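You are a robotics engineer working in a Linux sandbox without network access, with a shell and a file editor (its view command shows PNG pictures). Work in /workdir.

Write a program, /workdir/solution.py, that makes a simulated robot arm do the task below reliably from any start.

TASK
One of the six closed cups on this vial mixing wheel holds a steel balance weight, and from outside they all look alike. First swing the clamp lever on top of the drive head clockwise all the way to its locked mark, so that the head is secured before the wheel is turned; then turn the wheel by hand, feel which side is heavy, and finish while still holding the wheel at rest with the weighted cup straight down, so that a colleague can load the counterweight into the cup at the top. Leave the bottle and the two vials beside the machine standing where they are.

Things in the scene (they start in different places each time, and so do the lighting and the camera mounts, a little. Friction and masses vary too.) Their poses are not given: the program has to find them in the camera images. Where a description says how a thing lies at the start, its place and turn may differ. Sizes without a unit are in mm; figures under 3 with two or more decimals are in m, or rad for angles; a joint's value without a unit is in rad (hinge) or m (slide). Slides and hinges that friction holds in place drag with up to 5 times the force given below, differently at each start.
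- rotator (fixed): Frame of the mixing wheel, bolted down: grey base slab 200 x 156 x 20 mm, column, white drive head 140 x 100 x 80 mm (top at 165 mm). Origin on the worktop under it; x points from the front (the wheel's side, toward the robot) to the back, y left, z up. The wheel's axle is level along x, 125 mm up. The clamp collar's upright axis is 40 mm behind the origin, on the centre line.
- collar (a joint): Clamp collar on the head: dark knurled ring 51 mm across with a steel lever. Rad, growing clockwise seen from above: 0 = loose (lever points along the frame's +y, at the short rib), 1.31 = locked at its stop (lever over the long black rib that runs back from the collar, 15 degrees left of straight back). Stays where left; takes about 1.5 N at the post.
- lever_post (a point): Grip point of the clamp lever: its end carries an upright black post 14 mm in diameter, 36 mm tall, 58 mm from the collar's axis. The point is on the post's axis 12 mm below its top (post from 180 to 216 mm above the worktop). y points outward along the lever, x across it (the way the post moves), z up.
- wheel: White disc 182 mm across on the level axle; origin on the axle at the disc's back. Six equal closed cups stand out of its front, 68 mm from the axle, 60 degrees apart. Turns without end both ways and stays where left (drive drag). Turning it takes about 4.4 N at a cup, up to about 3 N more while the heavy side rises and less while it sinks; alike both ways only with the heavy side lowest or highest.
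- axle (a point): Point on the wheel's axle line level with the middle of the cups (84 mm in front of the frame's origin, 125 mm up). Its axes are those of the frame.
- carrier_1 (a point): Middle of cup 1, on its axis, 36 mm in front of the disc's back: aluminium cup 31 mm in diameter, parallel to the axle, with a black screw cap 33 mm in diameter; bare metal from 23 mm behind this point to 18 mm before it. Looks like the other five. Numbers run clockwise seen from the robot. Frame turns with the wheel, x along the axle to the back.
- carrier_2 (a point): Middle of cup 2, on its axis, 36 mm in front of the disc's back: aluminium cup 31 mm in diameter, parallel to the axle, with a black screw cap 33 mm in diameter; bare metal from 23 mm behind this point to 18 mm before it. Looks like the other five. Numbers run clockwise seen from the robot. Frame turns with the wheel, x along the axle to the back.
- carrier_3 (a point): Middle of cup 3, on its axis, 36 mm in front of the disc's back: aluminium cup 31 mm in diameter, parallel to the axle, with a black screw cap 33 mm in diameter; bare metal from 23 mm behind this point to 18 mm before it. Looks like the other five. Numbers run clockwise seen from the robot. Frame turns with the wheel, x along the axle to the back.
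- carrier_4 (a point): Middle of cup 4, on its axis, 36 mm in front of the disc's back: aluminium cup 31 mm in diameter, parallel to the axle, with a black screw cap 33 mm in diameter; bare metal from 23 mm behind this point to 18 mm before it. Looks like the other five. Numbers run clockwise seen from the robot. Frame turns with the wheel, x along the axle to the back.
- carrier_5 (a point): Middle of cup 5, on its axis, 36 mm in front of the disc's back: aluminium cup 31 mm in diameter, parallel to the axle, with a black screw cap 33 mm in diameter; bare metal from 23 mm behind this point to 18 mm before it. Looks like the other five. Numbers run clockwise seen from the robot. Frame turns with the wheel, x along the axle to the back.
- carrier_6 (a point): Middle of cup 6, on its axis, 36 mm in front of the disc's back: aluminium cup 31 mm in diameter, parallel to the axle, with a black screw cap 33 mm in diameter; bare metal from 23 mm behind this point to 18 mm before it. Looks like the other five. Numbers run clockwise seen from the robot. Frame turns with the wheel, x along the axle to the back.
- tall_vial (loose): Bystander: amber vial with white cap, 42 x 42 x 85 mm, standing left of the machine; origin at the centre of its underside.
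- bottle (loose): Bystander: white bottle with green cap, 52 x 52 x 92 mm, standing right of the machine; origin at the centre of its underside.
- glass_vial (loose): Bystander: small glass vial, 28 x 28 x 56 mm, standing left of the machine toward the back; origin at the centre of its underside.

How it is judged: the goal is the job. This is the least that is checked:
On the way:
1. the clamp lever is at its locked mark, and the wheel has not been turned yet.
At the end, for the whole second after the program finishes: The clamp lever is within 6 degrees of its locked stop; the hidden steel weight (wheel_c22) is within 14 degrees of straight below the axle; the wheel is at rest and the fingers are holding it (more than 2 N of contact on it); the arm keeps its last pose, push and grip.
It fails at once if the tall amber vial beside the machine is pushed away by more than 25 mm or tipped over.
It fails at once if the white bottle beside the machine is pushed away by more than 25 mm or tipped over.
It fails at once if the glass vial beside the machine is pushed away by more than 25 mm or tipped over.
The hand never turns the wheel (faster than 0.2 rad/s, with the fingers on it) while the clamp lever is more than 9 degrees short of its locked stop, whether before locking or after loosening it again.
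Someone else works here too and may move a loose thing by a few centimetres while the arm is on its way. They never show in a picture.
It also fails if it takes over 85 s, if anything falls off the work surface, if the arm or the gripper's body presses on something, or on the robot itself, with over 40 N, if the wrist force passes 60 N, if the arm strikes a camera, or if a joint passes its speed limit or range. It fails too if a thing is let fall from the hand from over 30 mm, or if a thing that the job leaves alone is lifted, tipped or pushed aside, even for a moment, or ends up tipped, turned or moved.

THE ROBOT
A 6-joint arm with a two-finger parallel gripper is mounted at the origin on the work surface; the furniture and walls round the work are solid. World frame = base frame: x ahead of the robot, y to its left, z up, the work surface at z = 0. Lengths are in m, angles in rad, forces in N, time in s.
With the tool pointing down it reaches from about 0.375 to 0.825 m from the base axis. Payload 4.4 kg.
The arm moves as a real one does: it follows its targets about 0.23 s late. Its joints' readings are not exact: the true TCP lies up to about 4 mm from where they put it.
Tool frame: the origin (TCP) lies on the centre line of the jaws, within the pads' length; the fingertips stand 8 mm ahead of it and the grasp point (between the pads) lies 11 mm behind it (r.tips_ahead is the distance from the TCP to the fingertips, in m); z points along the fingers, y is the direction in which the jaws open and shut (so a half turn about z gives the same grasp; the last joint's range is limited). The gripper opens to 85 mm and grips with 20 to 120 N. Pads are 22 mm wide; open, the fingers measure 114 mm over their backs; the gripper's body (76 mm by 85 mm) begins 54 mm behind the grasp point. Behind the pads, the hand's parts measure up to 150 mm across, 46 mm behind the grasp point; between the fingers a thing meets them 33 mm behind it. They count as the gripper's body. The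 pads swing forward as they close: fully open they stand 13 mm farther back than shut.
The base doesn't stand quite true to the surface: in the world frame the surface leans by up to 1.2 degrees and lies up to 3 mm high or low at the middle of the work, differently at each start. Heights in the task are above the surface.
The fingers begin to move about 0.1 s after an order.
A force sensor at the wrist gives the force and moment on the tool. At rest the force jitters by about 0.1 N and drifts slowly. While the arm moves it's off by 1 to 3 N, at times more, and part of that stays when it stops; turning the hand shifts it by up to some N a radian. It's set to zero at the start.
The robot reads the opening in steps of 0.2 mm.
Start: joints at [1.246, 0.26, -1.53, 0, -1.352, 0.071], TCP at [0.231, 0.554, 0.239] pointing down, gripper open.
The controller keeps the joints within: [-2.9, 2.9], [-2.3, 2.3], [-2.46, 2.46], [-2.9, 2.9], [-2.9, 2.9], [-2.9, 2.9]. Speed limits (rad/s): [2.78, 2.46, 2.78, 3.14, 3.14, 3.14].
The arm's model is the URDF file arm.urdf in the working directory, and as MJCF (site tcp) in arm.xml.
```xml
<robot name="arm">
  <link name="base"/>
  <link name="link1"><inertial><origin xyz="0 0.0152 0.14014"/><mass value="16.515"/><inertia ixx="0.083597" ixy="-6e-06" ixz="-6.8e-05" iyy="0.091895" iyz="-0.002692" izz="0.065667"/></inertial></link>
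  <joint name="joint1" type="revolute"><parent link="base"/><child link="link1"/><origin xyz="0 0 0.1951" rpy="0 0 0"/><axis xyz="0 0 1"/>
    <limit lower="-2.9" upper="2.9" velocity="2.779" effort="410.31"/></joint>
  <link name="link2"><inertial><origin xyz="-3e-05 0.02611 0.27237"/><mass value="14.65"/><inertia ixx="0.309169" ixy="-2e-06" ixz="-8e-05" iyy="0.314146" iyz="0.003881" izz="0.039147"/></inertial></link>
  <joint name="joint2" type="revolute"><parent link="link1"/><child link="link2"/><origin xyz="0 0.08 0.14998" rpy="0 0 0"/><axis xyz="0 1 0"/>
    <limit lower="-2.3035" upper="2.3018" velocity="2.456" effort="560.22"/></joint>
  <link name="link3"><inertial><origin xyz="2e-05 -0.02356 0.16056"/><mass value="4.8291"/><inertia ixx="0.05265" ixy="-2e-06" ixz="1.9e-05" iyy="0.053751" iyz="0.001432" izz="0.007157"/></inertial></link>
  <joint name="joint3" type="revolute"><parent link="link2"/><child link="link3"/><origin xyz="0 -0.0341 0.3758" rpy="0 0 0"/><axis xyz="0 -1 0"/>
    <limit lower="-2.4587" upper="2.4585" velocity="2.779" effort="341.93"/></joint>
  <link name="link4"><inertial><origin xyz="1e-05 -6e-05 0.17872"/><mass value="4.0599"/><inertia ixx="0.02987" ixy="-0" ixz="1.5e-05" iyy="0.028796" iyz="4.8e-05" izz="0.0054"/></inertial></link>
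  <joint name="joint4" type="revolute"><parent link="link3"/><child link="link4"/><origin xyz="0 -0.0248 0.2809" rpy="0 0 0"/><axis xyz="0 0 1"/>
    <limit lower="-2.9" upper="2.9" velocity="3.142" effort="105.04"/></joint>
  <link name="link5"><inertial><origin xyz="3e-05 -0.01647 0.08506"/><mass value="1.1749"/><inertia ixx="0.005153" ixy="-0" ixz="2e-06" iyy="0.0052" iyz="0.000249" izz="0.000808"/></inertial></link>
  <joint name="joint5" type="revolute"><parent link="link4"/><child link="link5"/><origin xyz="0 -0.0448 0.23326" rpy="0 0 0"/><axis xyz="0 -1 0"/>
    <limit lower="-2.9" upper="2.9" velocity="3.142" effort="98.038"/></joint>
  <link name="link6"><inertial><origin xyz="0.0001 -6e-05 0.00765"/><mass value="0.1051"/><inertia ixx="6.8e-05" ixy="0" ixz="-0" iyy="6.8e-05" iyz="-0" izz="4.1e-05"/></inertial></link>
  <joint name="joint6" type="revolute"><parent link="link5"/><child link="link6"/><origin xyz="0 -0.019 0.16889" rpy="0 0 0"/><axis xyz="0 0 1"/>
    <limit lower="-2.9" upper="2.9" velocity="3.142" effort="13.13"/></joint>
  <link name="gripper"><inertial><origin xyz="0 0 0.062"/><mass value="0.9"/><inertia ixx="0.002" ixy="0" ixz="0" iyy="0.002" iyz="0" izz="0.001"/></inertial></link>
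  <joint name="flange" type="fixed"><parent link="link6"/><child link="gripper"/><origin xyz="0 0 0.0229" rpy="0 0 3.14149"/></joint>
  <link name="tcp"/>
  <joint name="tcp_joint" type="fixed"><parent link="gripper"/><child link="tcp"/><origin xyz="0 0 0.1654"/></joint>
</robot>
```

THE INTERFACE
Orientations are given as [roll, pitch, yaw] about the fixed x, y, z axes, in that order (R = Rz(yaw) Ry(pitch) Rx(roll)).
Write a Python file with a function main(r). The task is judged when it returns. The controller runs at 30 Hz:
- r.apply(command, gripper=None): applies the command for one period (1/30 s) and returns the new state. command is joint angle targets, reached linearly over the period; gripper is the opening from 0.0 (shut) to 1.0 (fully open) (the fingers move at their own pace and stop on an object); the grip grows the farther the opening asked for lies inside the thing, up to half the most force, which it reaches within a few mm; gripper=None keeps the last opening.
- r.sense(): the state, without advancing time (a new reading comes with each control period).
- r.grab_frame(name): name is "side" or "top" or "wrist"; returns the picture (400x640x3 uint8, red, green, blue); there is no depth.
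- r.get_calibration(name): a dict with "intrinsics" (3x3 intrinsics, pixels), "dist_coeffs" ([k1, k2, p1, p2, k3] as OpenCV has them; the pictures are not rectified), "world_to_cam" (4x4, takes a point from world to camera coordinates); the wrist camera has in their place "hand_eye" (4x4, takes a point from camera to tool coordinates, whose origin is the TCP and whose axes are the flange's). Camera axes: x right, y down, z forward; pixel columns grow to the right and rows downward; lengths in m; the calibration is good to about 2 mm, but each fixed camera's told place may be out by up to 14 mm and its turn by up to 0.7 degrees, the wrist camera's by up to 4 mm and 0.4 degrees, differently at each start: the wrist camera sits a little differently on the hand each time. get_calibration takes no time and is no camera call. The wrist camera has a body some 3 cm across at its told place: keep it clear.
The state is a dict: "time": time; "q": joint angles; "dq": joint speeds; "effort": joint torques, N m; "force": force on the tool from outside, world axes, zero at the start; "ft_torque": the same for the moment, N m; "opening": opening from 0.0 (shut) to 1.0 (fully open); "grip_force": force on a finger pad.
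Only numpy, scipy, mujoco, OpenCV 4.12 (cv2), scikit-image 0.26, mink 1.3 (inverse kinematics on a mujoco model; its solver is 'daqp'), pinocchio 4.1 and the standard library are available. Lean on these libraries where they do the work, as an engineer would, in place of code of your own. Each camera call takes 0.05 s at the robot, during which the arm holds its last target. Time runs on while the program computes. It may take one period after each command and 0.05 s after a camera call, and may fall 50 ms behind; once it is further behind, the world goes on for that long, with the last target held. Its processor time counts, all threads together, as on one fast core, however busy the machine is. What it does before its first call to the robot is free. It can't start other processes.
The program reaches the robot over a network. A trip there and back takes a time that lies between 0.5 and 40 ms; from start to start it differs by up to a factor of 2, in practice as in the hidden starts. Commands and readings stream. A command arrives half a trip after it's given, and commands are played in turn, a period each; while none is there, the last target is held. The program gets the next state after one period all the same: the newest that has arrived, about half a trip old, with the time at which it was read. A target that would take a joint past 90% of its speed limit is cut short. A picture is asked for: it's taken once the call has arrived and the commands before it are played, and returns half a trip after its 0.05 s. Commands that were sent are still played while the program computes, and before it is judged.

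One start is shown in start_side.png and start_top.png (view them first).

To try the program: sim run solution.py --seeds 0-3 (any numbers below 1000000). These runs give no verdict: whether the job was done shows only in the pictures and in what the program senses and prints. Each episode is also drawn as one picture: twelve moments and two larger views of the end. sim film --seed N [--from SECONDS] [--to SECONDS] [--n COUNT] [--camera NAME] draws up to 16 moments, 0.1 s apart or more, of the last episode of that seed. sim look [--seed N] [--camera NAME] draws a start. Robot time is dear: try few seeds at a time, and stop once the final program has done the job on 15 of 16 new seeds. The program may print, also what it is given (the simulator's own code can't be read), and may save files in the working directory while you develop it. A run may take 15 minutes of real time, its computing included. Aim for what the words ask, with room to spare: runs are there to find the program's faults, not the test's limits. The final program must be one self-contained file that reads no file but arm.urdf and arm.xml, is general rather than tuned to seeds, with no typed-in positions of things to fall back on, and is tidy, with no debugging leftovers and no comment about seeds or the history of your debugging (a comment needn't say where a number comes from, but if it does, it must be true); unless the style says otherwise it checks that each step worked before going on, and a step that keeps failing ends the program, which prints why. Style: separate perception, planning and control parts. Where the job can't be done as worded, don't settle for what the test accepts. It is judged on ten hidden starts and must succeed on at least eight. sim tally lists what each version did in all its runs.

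View /workdir/start_side.png

View /workdir/start_top.png

```bash
cd /workdir; ls -la; cat arm.xml; sim --help; nproc
```

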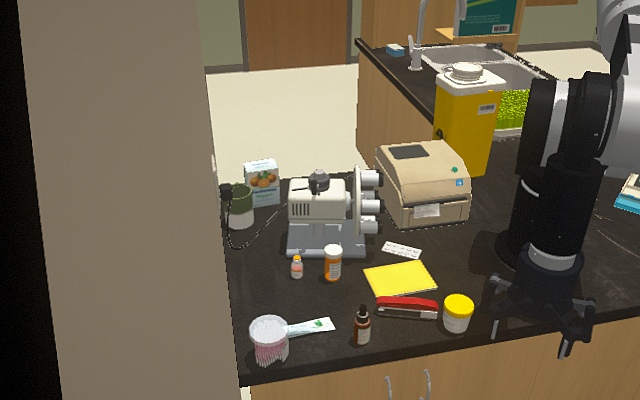

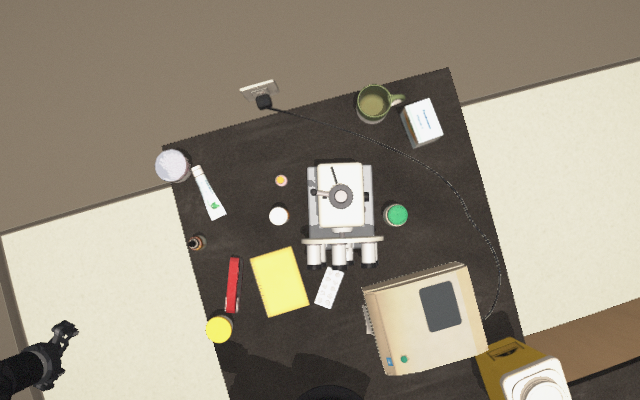

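```text
total 768
drwxr-xr-x  3 agent agent   4096 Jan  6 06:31 .
drwxr-xr-x 23 root  root    4096 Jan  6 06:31 ..
-rw-r--r--  1 agent agent   3039 Jan  1  1970 arm.urdf
-rw-r--r--  1 agent agent   2074 Jan  1  1970 arm.xml
drwxr-xr-x  2 agent agent   4096 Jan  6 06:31 pics
-rw-r--r--  1 agent agent 395775 Jan  1  1970 start_side.png
-rw-r--r--  1 agent agent 367690 Jan  1  1970 start_top.png
<mujoco model="arm">
  <compiler angle="radian" eulerseq="XYZ"/>
  <worldbody>
    <body name="link1" pos="0 0 0.1951" euler="0 0 0">
      <joint name="joint1" axis="0 0 1" range="-2.9 2.9" armature="19.8"/>
      <inertial pos="0 0.0152 0.14014" mass="16.515" fullinertia="0.083597 0.091895 0.065667 -6e-06 -6.8e-05 -0.002692"/>
      <body name="link2" pos="0 0.08 0.14998" euler="0 0 0">
        <joint name="joint2" axis="0 1 0" range="-2.3035 2.3018" armature="60.9"/>
        <inertial pos="-3e-05 0.02611 0.27237" mass="14.65" fullinertia="0.309169 0.314146 0.039147 -2e-06 -8e-05 0.003881"/>
        <body name="link3" pos="0 -0.0341 0.3758" euler="0 0 0">
          <joint name="joint3" axis="0 -1 0" range="-2.4587 2.4585" armature="18.8"/>
          <inertial pos="2e-05 -0.02356 0.16056" mass="4.8291" fullinertia="0.05265 0.053751 0.007157 -2e-06 1.9e-05 0.001432"/>
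          <body name="link4" pos="0 -0.0248 0.2809" euler="0 0 0">
            <joint name="joint4" axis="0 0 1" range="-2.9 2.9" armature="0.999"/>
            <inertial pos="1e-05 -6e-05 0.17872" mass="4.0599" fullinertia="0.02987 0.028796 0.0054 -0 1.5e-05 4.8e-05"/>
            <body name="link5" pos="0 -0.0448 0.23326" euler="0 0 0">
              <joint name="joint5" axis="0 -1 0" range="-2.9 2.9" armature="0.68"/>
              <inertial pos="3e-05 -0.01647 0.08506" mass="1.1749" fullinertia="0.005153 0.0052 0.000808 -0 2e-06 0.000249"/>
              <body name="link6" pos="0 -0.019 0.16889" euler="0 0 0">
                <joint name="joint6" axis="0 0 1" range="-2.9 2.9" armature="0.0923"/>
                <inertial pos="0.0001 -6e-05 0.00765" mass="0.1051" fullinertia="6.8e-05 6.8e-05 4.1e-05 0 -0 -0"/>
                <body name="gripper" pos="0 0 0.0229" euler="0 0 3.14149">
                  <inertial pos="0 0 0.062" mass="0.9" diaginertia="0.002 0.002 0.001"/>
                  <site name="tcp" pos="0 0 0.1654"/>
                </body>
              </body>
            </body>
          </body>
        </body>
      </body>
    </body>
  </worldbody>
</mujoco>usage: sim [-h] {run,look,film,tally} ...

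positional arguments:
  {run,look,film,tally}

options:
  -h, --help            show this help message and exit
4
```

```bash
cd /workdir; sim run --help; sim look --help; sim film --help; for s in 1 2 3; do sim look --seed $s; done; ls pics
```

```text
usage: sim run [-h] [--seeds SEEDS] [--film] program

positional arguments:
  program

options:
  -h, --help     show this help message and exit
  --seeds SEEDS
  --film
usage: sim look [-h] [--seed SEED] [--camera CAMERA]

options:
  -h, --help       show this help message and exit
  --seed SEED
  --camera CAMERA
usage: sim film [-h] [--seed SEED] [--from START] [--to STOP] [--n N]
                [--camera CAMERA]

options:
  -h, --help       show this help message and exit
  --seed SEED
  --from START
  --to STOP
  --n N
  --camera CAMERA
picture: /workdir/pics/look_1.png
picture: /workdir/pics/look_2.png
picture: /workdir/pics/look_3.png
look_1.png
look_2.png
look_3.png
```

View /workdir/pics/look_1.png

View /workdir/pics/look_2.png

View /workdir/pics/look_3.png

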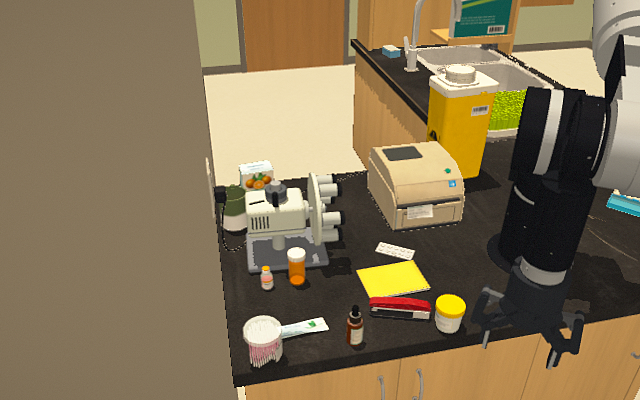

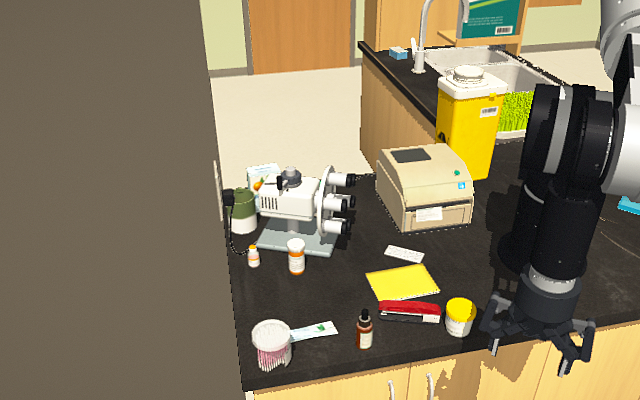

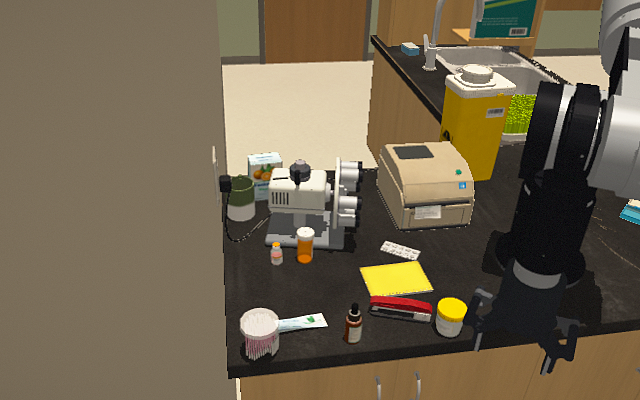

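```bash
cd /workdir; mkdir -p dev data; cat > dev/dump.py <<'E'
import numpy as np, cv2, pickle, os, time
def main(r):
    d={}
    for n in ['side','top','wrist']:
        d[n]=(r.grab_frame(n), r.get_calibration(n))
    d['s']=r.sense()
    print(d['s'], r.tips_ahead, dir(r))
    for n in ['side','top','wrist']: print(n,d[n][1])
    k=len([f for f in os.listdir('data') if f.startswith('s0_')])
    pickle.dump(d,open('data/s0_%d_%d.pkl'%(k,int(d['top'][0].sum())%100000),'wb'))
E
time sim run dev/dump.py --seeds 0; ls data pics; for s in 1 2 3 4 5 6 7 8 9 10 11 12; do sim look --seed $s --camera top; done
```

```text
seed 0: ran (1.52 s)
  peaks (forces smoothed over 0.04 s; joint_speed as a share of its limit): {'wrist_N': 0.05, 'joint_speed': 0.0}
  printed:
    {'time': 0.2083, 'q': array([ 1.24619338e+00,  2.60527812e-01, -1.53042961e+00,  6.82636166e-05,
           -1.35168358e+00,  7.13018722e-02]), 'dq': array([-0.00102356,  0.00083461, -0.00037787, -0.00015125,  0.00119376,
            0.00104357]), 'effort': array([-5.19480183e-02, -5.74636175e+01,  4.86478717e+01, -1.31162642e+00,
           -4.17227219e-02,  7.32882122e-03]), 'force': array([-0.0192074 ,  0.00988816,  0.04380631]), 'ft_torque': array([-0.00141167, -0.00565046,  0.00685098]), 'grip_force': 0.0, 'opening': 0.9987470725995315} 0.008 ['MotionError', '__class__', '__delattr__', '__dict__', '__dir__', '__doc__', '__eq__', '__format__', '__ge__', '__getattribute__', '__getstate__', '__gt__', '__hash__', '__init__', '__init_subclass__', '__le__', '__lt__', '__module__', '__ne__', '__new__', '__reduce__', '__reduce_ex__', '__repr__', '__setattr__', '__sizeof__', '__str__', '__subclasshook__', '__weakref__', 'apply', 'get_calibration', 'grab_frame', 'sense', 'tips_ahead']
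    side {'intrinsics': array([[537.84857318,   0.        , 313.08658697],
           [  0.        , 537.84857318, 199.74936337],
           [  0.        ,   0.        ,   1.        ]]), 'dist_coeffs': array([-0.04092457,  0.        ,  0.        ,  0.        ,  0.        ]), 'world_to_cam': array([[-0.99771619, -0.06726254, -0.00617717,  0.55547564],
           [-0.03041659,  0.52905557, -0.84804188,  0.14495671],
           [ 0.06030951, -0.84591723, -0.5298932 ,  1.3421745 ],
           [ 0.        ,  0.        ,  0.        ,  1.        ]])}
    top {'intrinsics': array([[611.95522961,   0.        , 327.70887257],
           [  0.        , 611.95522961, 189.41387556],
           [  0.        ,   0.        ,   1.        ]]), 'dist_coeffs': array([-0.21924521,  0.        ,  0.        ,  0.        ,  0.        ]), 'world_to_cam': array([[-0.00300042, -0.99994258, -0.01028736,  0.00200405],
           [-0.99892067,  0.00347387, -0.04631866,  0.58707666],
           [ 0.04635174,  0.01013728, -0.99887374,  1.43204351],
           [ 0.        ,  0.        ,  0.        ,  1.        ]])}
    wrist {'intrinsics': array([[309.1580776 ,   0.        , 326.69623476],
           [  0.        , 309.1580776 , 197.76754165],
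           [  0.        ,   0.        ,   1.        ]]), 'dist_coeffs': array([-0.0349918,  0.       ,  0.       ,  0.       ,  0.       ]), 'hand_eye': array([[ 5.70976092e-04, -9.60622727e-01, -2.77855449e-01,
             7.05178635e-02],
           [ 9.99999352e-01,  2.74844580e-04,  1.10472468e-03,
             1.75218779e-02],
           [-9.84856567e-04, -2.77855900e-01,  9.60622261e-01,
            -1.33897739e-01],
           [ 0.00000000e+00,  0.00000000e+00,  0.00000000e+00,
             1.00000000e+00]])}
1 run
data:
s0_0_54201.pkl

pics:
look_1.png
look_2.png
look_3.png
picture: /workdir/pics/look_4.png
picture: /workdir/pics/look_5.png
picture: /workdir/pics/look_6.png
picture: /workdir/pics/look_7.png
picture: /workdir/pics/look_8.png
picture: /workdir/pics/look_9.png
picture: /workdir/pics/look_10.png
picture: /workdir/pics/look_11.png
picture: /workdir/pics/look_12.png
picture: /workdir/pics/look_13.png
picture: /workdir/pics/look_14.png
picture: /workdir/pics/look_15.png

real	0m4.009s
user	0m0.027s
sys	0m0.004s
```

```bash
cd /workdir; python -c "
import cv2,numpy as np,pickle,glob
ims=[cv2.resize(cv2.imread(f'pics/look_{i}.png')[90:320,230:460],None,fx=2,fy=2,interpolation=cv2.INTER_CUBIC) for i in range(4,16)]
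cv2.imwrite('data/m.png',np.vstack([np.hstack(ims[i:i+4]) for i in (0,4,8)]))
d=pickle.load(open(glob.glob('data/s0*')[0],'rb'))
cv2.imwrite('data/w.png',d['wrist'][0][...,::-1])
"
```

View /workdir/data/m.png

View /workdir/data/w.png

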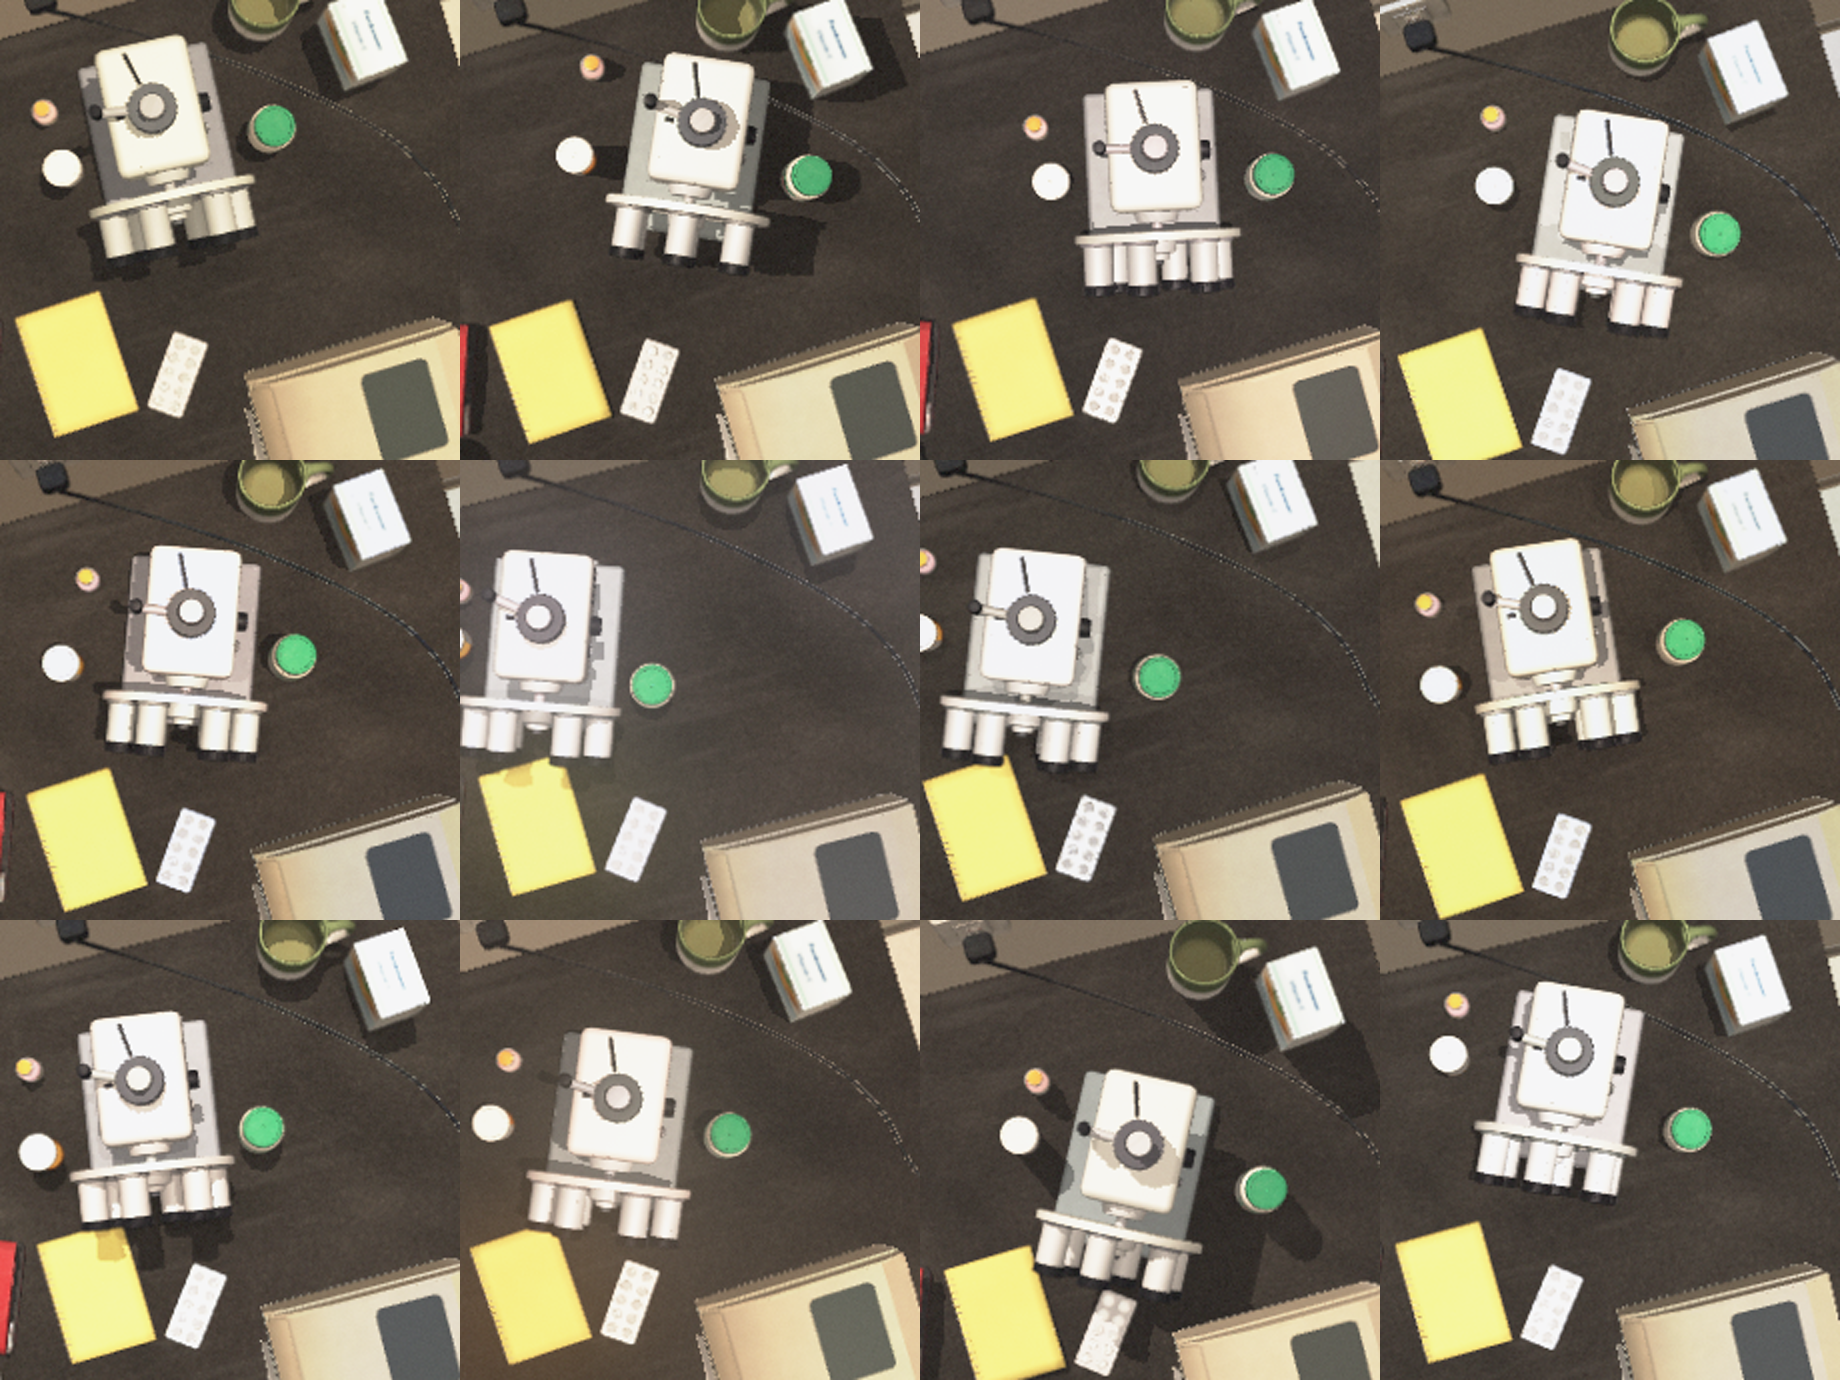

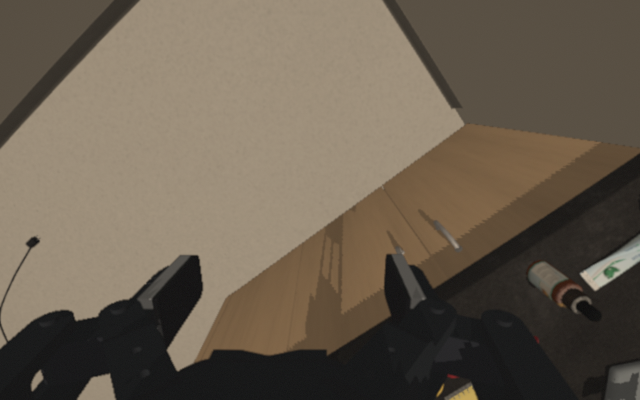

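```bash
cd /workdir; cat > dev/t1.py <<'E'
import cv2,numpy as np,pickle,glob,mujoco
d=pickle.load(open(glob.glob('data/s0*')[0],'rb'))
m=mujoco.MjModel.from_xml_path('arm.xml');D=mujoco.MjData(m);D.qpos[:]=d['s']['q'];mujoco.mj_forward(m,D);print(D.site_xpos,D.site_xmat.reshape(3,3))
def plane(img,c,z,xs,ys):
    X,Y=np.meshgrid(xs,ys,indexing='ij');P=np.stack([X,Y,np.full_like(X,z)],-1).reshape(-1,3)
    T=c['world_to_cam'];uv=cv2.projectPoints(P@T[:3,:3].T+T[:3,3],np.zeros(3),np.zeros(3),c['intrinsics'],c['dist_coeffs'])[0].reshape(*X.shape,2).astype('f4')
    return cv2.remap(img,uv,None,cv2.INTER_CUBIC)
o=plane(d['top'][0],d['top'][1],.165,np.arange(.8,.3,-.0005),np.arange(.3,-.3,-.0005))
for i in range(0,1200,100): cv2.line(o,(i,0),(i,10),(255,0,0));cv2.line(o,(0,i),(10,i),(255,0,0))
cv2.imwrite('data/m.png',o[...,::-1])
for n in ['top','side']: print(np.linalg.inv(d[n][1]['world_to_cam'])[:3,3])
E
python dev/t1.py
```

View /workdir/data/m.png

```text
[[0.23122545 0.55332735 0.23871848]] [[ 3.85561972e-01  9.22681856e-01 -3.97503860e-04]
 [ 9.22681344e-01 -3.85562176e-01 -9.72349068e-04]
 [-1.05043130e-03  8.13142758e-06 -9.99999448e-01]]
[ 0.52007132 -0.01455251  1.45764388]
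[0.47767023 1.09604108 0.83756977]
```

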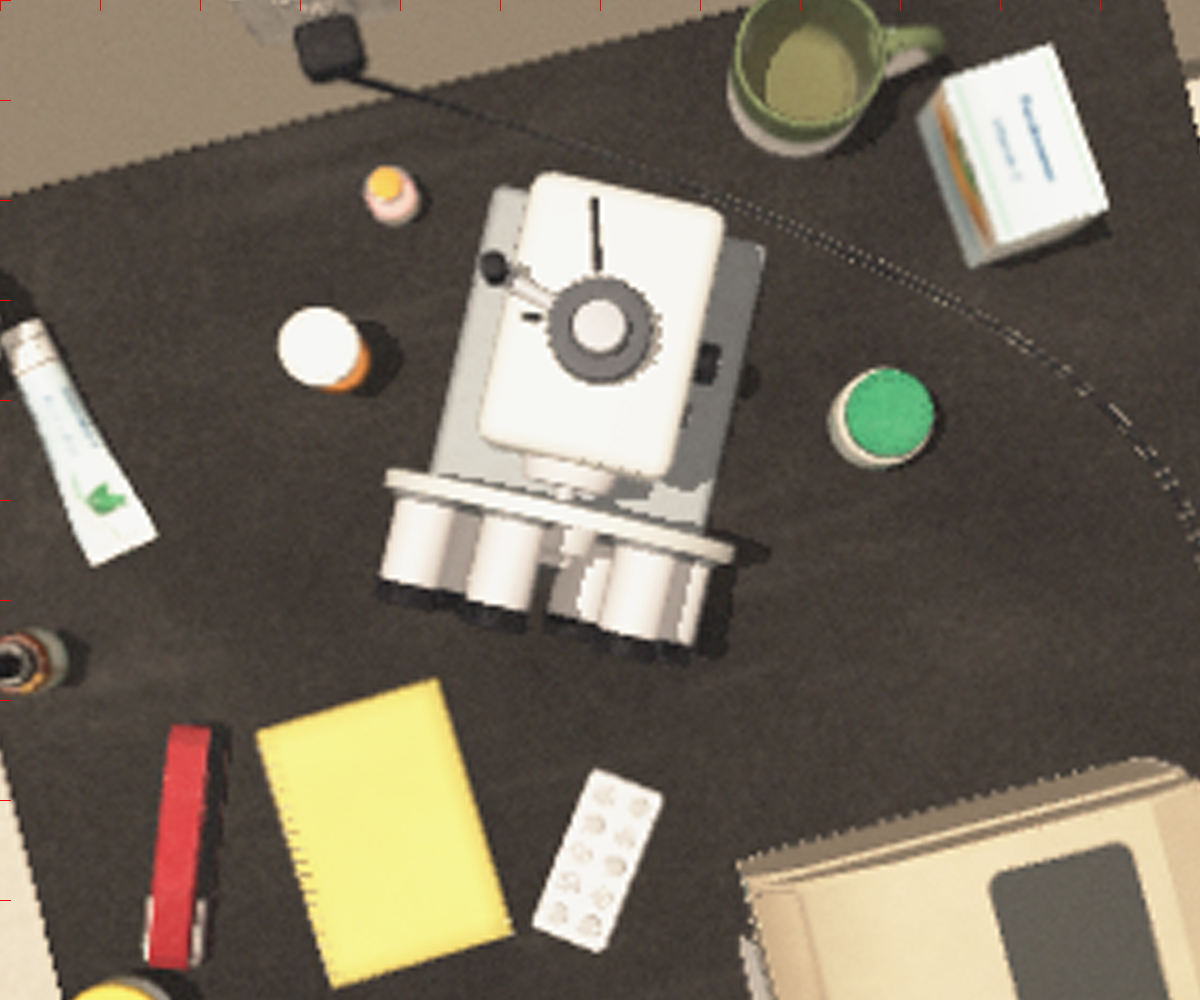

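```bash
cd /workdir; cat > dev/base.py <<'E'
import cv2, numpy as np, mujoco, mink
from scipy.spatial.transform import Rotation as Rot, Slerp
DT=1/30
def pose(R=np.eye(3),p=(0,0,0)):
    T=np.eye(4);T[:3,:3]=R;T[:3,3]=p;return T
def rot(a,t): return Rot.from_euler(a,t).as_matrix()
def project(P,T,c):
    Q=P@T[:3,:3].T+T[:3,3]; n=Q[...,:2]/Q[...,2:]
    n=n*(1+c['dist_coeffs'][0]*(n**2).sum(-1,keepdims=True)); K=c['intrinsics']
    return n*[K[0,0],K[1,1]]+K[:2,2]
def coarse(img,c):
    s=.002; xs=np.arange(.3,.9,s); ys=np.arange(-.35,.35,s)
    X,Y=np.meshgrid(xs,ys,indexing='ij')
    uv=project(np.stack([X,Y,np.full_like(X,.165)],-1),c['world_to_cam'],c).astype('f4')
    g=cv2.remap(cv2.cvtColor(img,cv2.COLOR_RGB2GRAY),uv,None,cv2.INTER_LINEAR).astype('f4')
    a=np.arange(-45,46)*s; U,V=np.meshgrid(a,a,indexing='ij'); best=(-1,)
    for yaw in np.radians(np.arange(-45,46,3)):
        x=U*np.cos(yaw)+V*np.sin(yaw); y=-U*np.sin(yaw)+V*np.cos(yaw); r=np.hypot(x,y)
        t=np.full(x.shape,.3); t[(abs(x)<.07)&(abs(y)<.049)]=1; t[(r<.026)&(r>.013)]=.2
        t[(abs(x+.097)<.012)]=1
        u=x*np.cos(.26)+y*np.sin(.26); v=-x*np.sin(.26)+y*np.cos(.26); t[(u>.03)&(u<.065)&(abs(v)<.002)]=.2
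        R=cv2.matchTemplate(g,cv2.GaussianBlur(t.astype('f4'),(0,0),.8),cv2.TM_CCOEFF_NORMED)
        i,j=np.unravel_index(R.argmax(),R.shape)
        if R[i,j]>best[0]: best=(R[i,j],xs[i+45],ys[j+45],yaw)
    sc,x,y,yaw=best
    return sc,pose(rot('z',yaw),(x-.04*np.cos(yaw),y-.04*np.sin(yaw),0))
class Arm:
    def __init__(s,r):
        s.r=r; s.m=mujoco.MjModel.from_xml_path('arm.xml'); s.c=mink.Configuration(s.m)
        s.t=mink.FrameTask('tcp','site',1.,.3); s.lim=[mink.ConfigurationLimit(s.m)]
        s.q=r.sense()['q'].copy(); s.T=s.fk(s.q); s.log=[]; s.tag=''
    def fk(s,q):
        s.c.update(q); return s.c.get_transform_frame_to_world('tcp','site').as_matrix()
    def ik(s,T,q,n=3):
        s.c.update(q); s.t.set_target(mink.SE3.from_matrix(T))
        for _ in range(n): s.c.integrate_inplace(mink.solve_ik(s.c,[s.t],1.,'daqp',1e-6,limits=s.lim),1.)
        return s.c.q.copy()
    def step(s,T=None,g=None):
        if T is not None: s.q=s.ik(T,s.q); s.T=T
        st=s.r.apply(s.q,g); s.log.append(dict(st,tag=s.tag,T=s.fk(st['q']),Tc=s.T)); return st
    def path(s,f,d,g=None):
        n=int(np.ceil(d/DT))
        for i in range(1,n+1):
            u=i/n; s.step(f(u*u*(3-2*u)),g)
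    def move(s,T,d,g=None):
        A=s.T; w=Rot.from_matrix(T[:3,:3]@A[:3,:3].T).as_rotvec()
        s.path(lambda u:pose(Rot.from_rotvec(u*w).as_matrix()@A[:3,:3],A[:3,3]+u*(T[:3,3]-A[:3,3])),d,g)
    def wait(s,d,g=None):
        for _ in range(int(d/DT)): s.step(None,g)
DOWN=np.diag([-1.,1,-1])
E
cat > dev/t2.py <<'E'
import sys;sys.path.insert(0,'dev')
from base import *
import pickle,glob,time
d=pickle.load(open(glob.glob('data/s0*')[0],'rb'))
class R:
    def sense(s): return d['s']
A=Arm(R())
for i in range(4,16):
    t=time.time();sc,M=coarse(cv2.imread(f'pics/look_{i}.png')[...,::-1],d['top'][1]);print(i-3,round(sc,2),M[:2,3].round(3),np.degrees(np.arctan2(M[1,0],M[0,0])).round(),round(time.time()-t,2))
q=np.array([0,.26,-1.53,0,-1.35,0])
for yaw in (0,90,180,-90):
  print(yaw,A.ik(pose(rot('z',np.radians(yaw))@DOWN,(.5,0,.3)),q,50).round(2))
for tilt in (0,20,30,40,50):
  for x in (.3,.35,.4):
    T=pose(rot('y',-np.radians(tilt))@DOWN,(x,0,.25));qq=A.ik(T,q,50);print(tilt,x,qq.round(2),abs(A.fk(qq)-T).max().round(3))
E
python dev/t2.py
```

```text
1 0.83 [0.639 0.036] 12.0 0.08
2 0.8 [ 0.622 -0.042] -9.0 0.07
3 0.77 [ 0.592 -0.044] 3.0 0.07
4 0.72 [ 0.56  -0.036] -9.0 0.07
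5 0.83 [0.588 0.008] -6.0 0.07
6 0.75 [0.584 0.122] -3.0 0.07
7 0.75 [0.582 0.092] -6.0 0.07
8 0.81 [0.594 0.03 ] 6.0 0.07
9 0.76 [0.582 0.054] 6.0 0.07
10 0.86 [0.562 0.042] -6.0 0.07
11 0.82 [ 0.517 -0.016] -12.0 0.07
12 0.73 [0.614 0.01 ] -9.0 0.07
0 [ 0.16 -0.05 -1.75 -0.06 -1.43 -2.9 ]
90 [ 0.09 -0.03 -1.73 -0.   -1.45  1.66]
180 [ 0.09 -0.03 -1.73  0.   -1.45  0.09]
-90 [ 0.09 -0.03 -1.73 -0.   -1.45 -1.49]
0 0.3 [ 0.21 -0.62 -2.28 -0.03 -1.48 -2.9 ] 0.034
0 0.35 [ 0.2  -0.46 -2.18 -0.05 -1.42 -2.9 ] 0.044
0 0.4 [ 0.18 -0.3  -2.07 -0.05 -1.37 -2.9 ] 0.052
20 0.3 [ 0.23 -0.97 -2.46 -0.07 -1.37 -2.9 ] 0.051
20 0.35 [ 0.22 -0.88 -2.46 -0.09 -1.23 -2.9 ] 0.012
20 0.4 [ 0.2  -0.69 -2.37 -0.1  -1.12 -2.9 ] 0.022
30 0.3 [ 0.23 -1.03 -2.46 -0.08 -1.34 -2.9 ] 0.129
30 0.35 [ 0.21 -0.92 -2.46 -0.1  -1.18 -2.9 ] 0.086
30 0.4 [ 0.2  -0.82 -2.46 -0.11 -1.03 -2.9 ] 0.036
40 0.3 [ 0.22 -1.09 -2.46 -0.09 -1.31 -2.9 ] 0.196
40 0.35 [ 0.21 -0.95 -2.46 -0.1  -1.14 -2.9 ] 0.16
40 0.4 [ 0.19 -0.84 -2.46 -0.12 -0.98 -2.9 ] 0.116
50 0.3 [ 0.22 -1.15 -2.46 -0.09 -1.29 -2.9 ] 0.248
50 0.35 [ 0.2  -0.99 -2.46 -0.11 -1.1  -2.9 ] 0.22
50 0.4 [ 0.18 -0.86 -2.46 -0.12 -0.92 -2.9 ] 0.18
```

```bash
cd /workdir; cat > dev/v1.py <<'E'
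import pickle
def hand(yaw,tilt=0): return rot('y',-np.radians(tilt))@rot('z',np.radians(yaw))@np.diag([1.,-1,-1])
def main(r):
    A=Arm(r); out={}
    for n in ['side','top']: out[n]=(r.grab_frame(n),r.get_calibration(n))
    sc,M=coarse(*out['top']); print(sc,M); out['M']=M; out['wc']=r.get_calibration('wrist'); out['v']=[]
    def snap():
        A.wait(.6); st=r.sense(); out['v'].append((r.grab_frame('wrist'),A.fk(st['q']))); print(st['time'],st['q'].round(2),st['force'].round(2),st['ft_torque'].round(3))
    A.move(M@pose(hand(0),(-.15,.2,.3)),2.); 
    A.move(M@pose(hand(0),(-.05,0,.27)),1.5); snap()
    A.move(M@pose(hand(0),(-.09,0,.25)),1.); snap()
    A.move(M@pose(hand(-90,15),(-.2,0.02,.26)),2.); snap()
    A.move(M@pose(hand(-90),(-.08,0.02,.27)),1.5); snap()
    A.move(M@pose(hand(-90),(.02,0.03,.27)),1.5); snap()
    A.move(M@pose(hand(-140,15),(-.02,0.0,.27)),1.5); snap()
    A.move(M@pose(hand(-140,15),(-.15,0.0,.27)),1.5); snap()
    out['log']=A.log
    pickle.dump(out,open('data/v1_%d.pkl'%(M[0,3]*1000),'wb'))
E
cat dev/base.py dev/v1.py > dev/run.py; sim run dev/run.py --seeds 1; python -c "
import cv2,numpy as np,pickle,glob
d=pickle.load(open(glob.glob('data/v1*')[0],'rb'))
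ims=[v[0] for v in d['v']]+[d['side'][0],d['top'][0]]
cv2.imwrite('data/m.png',np.vstack([np.hstack(ims[i:i+3]) for i in (0,3,6)])[...,::-1])
"
```

View /workdir/data/m.png

```text
seed 1: ran (18.82 s, 0.08 s of it while the program computed)
  peaks (forces smoothed over 0.04 s; joint_speed as a share of its limit): {'wrist_N': 0.74, 'joint_speed': 0.36}
  printed:
    0.83432883 [[ 0.9781476  -0.20791169  0.          0.5988741 ]
     [ 0.20791169  0.9781476   0.          0.02768353]
     [ 0.          0.          1.          0.        ]
     [ 0.          0.          0.          1.        ]]
    4.325 [ 0.11  0.11 -1.64  0.   -1.39 -0.1 ] [-2.73 -0.12 -0.13] [-0.004  0.018 -0.015]
    6.0083 [ 0.1   0.02 -1.77  0.   -1.35 -0.11] [-2.86 -0.25  0.15] [-0.005  0.01  -0.008]
    8.6917 [ 0.09 -0.58 -2.25  0.03 -1.21  1.45] [-4.98  3.16 -0.77] [-0.014  0.204 -0.083]
    10.875 [ 0.14  0.02 -1.73 -0.   -1.39  1.5 ] [-4.31  3.45 -0.03] [ 0.011  0.027 -0.066]
    13.0583 [ 0.17  0.28 -1.44 -0.   -1.42  1.53] [-4.67  3.36  0.1 ] [ 0.008  0.029 -0.09 ]
    15.2417 [ 0.1  -0.04 -1.82  0.03 -1.11  2.32] [-3.17  4.98 -0.35] [-0.002  0.195 -0.081]
    17.425 [ 0.06 -0.4  -2.12  0.04 -1.17  2.28] [-3.16  5.05 -0.42] [ 0.006  0.193 -0.087]
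seed 1 drawn, picture: /workdir/pics/film_2_1.png
1 run
```

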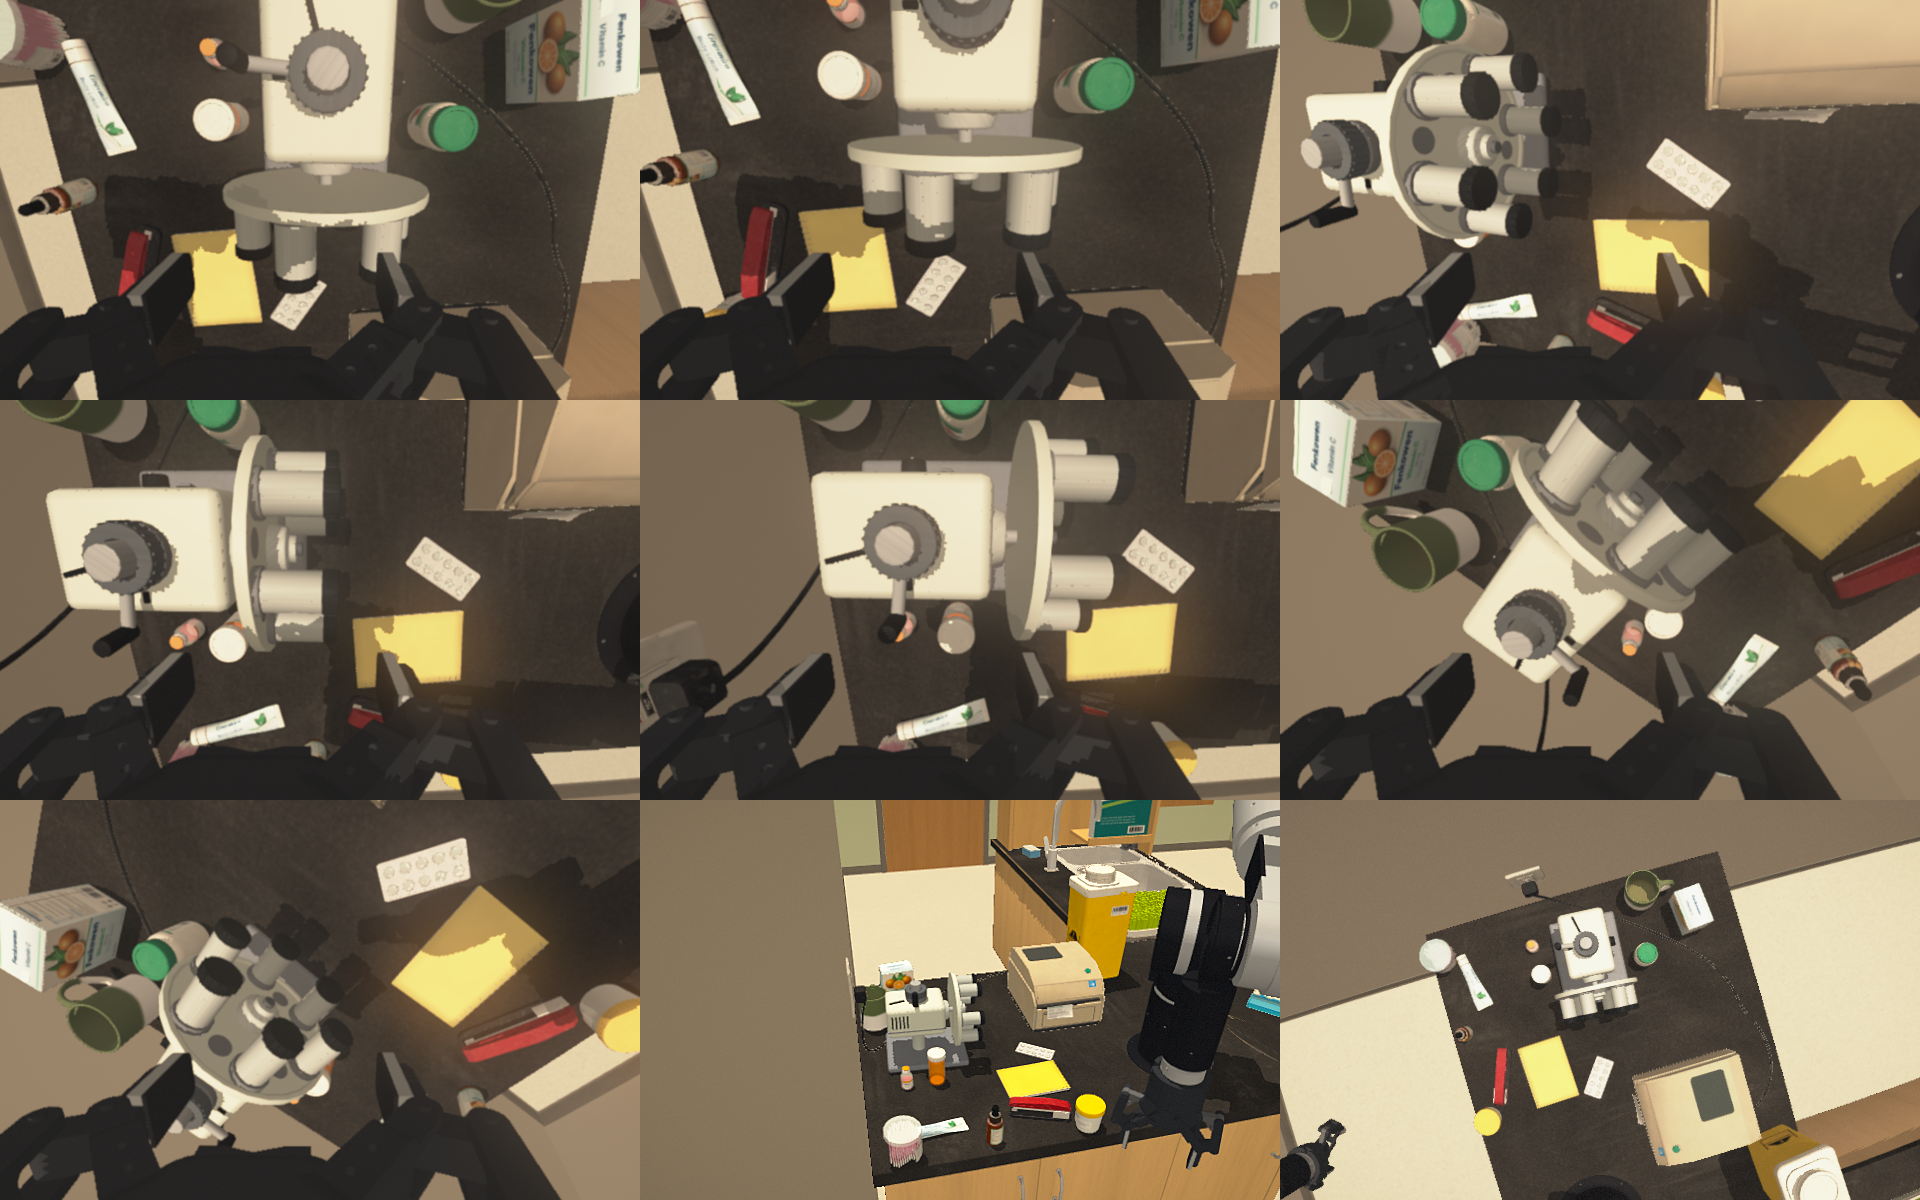

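```bash
cd /workdir; python -c "
import cv2,numpy as np,pickle,glob
d=pickle.load(open(glob.glob('data/v1*')[0],'rb'))
z=lambda i,x,y:cv2.resize(d['v'][i][0][y:y+250,x:x+330],None,fx=3,fy=3,interpolation=cv2.INTER_CUBIC)
cv2.imwrite('data/m.png',np.vstack([np.hstack([z(1,160,20),z(2,0,20)]),np.hstack([z(3,30,20),z(4,165,15)])])[...,::-1])
"
```

View /workdir/data/m.png

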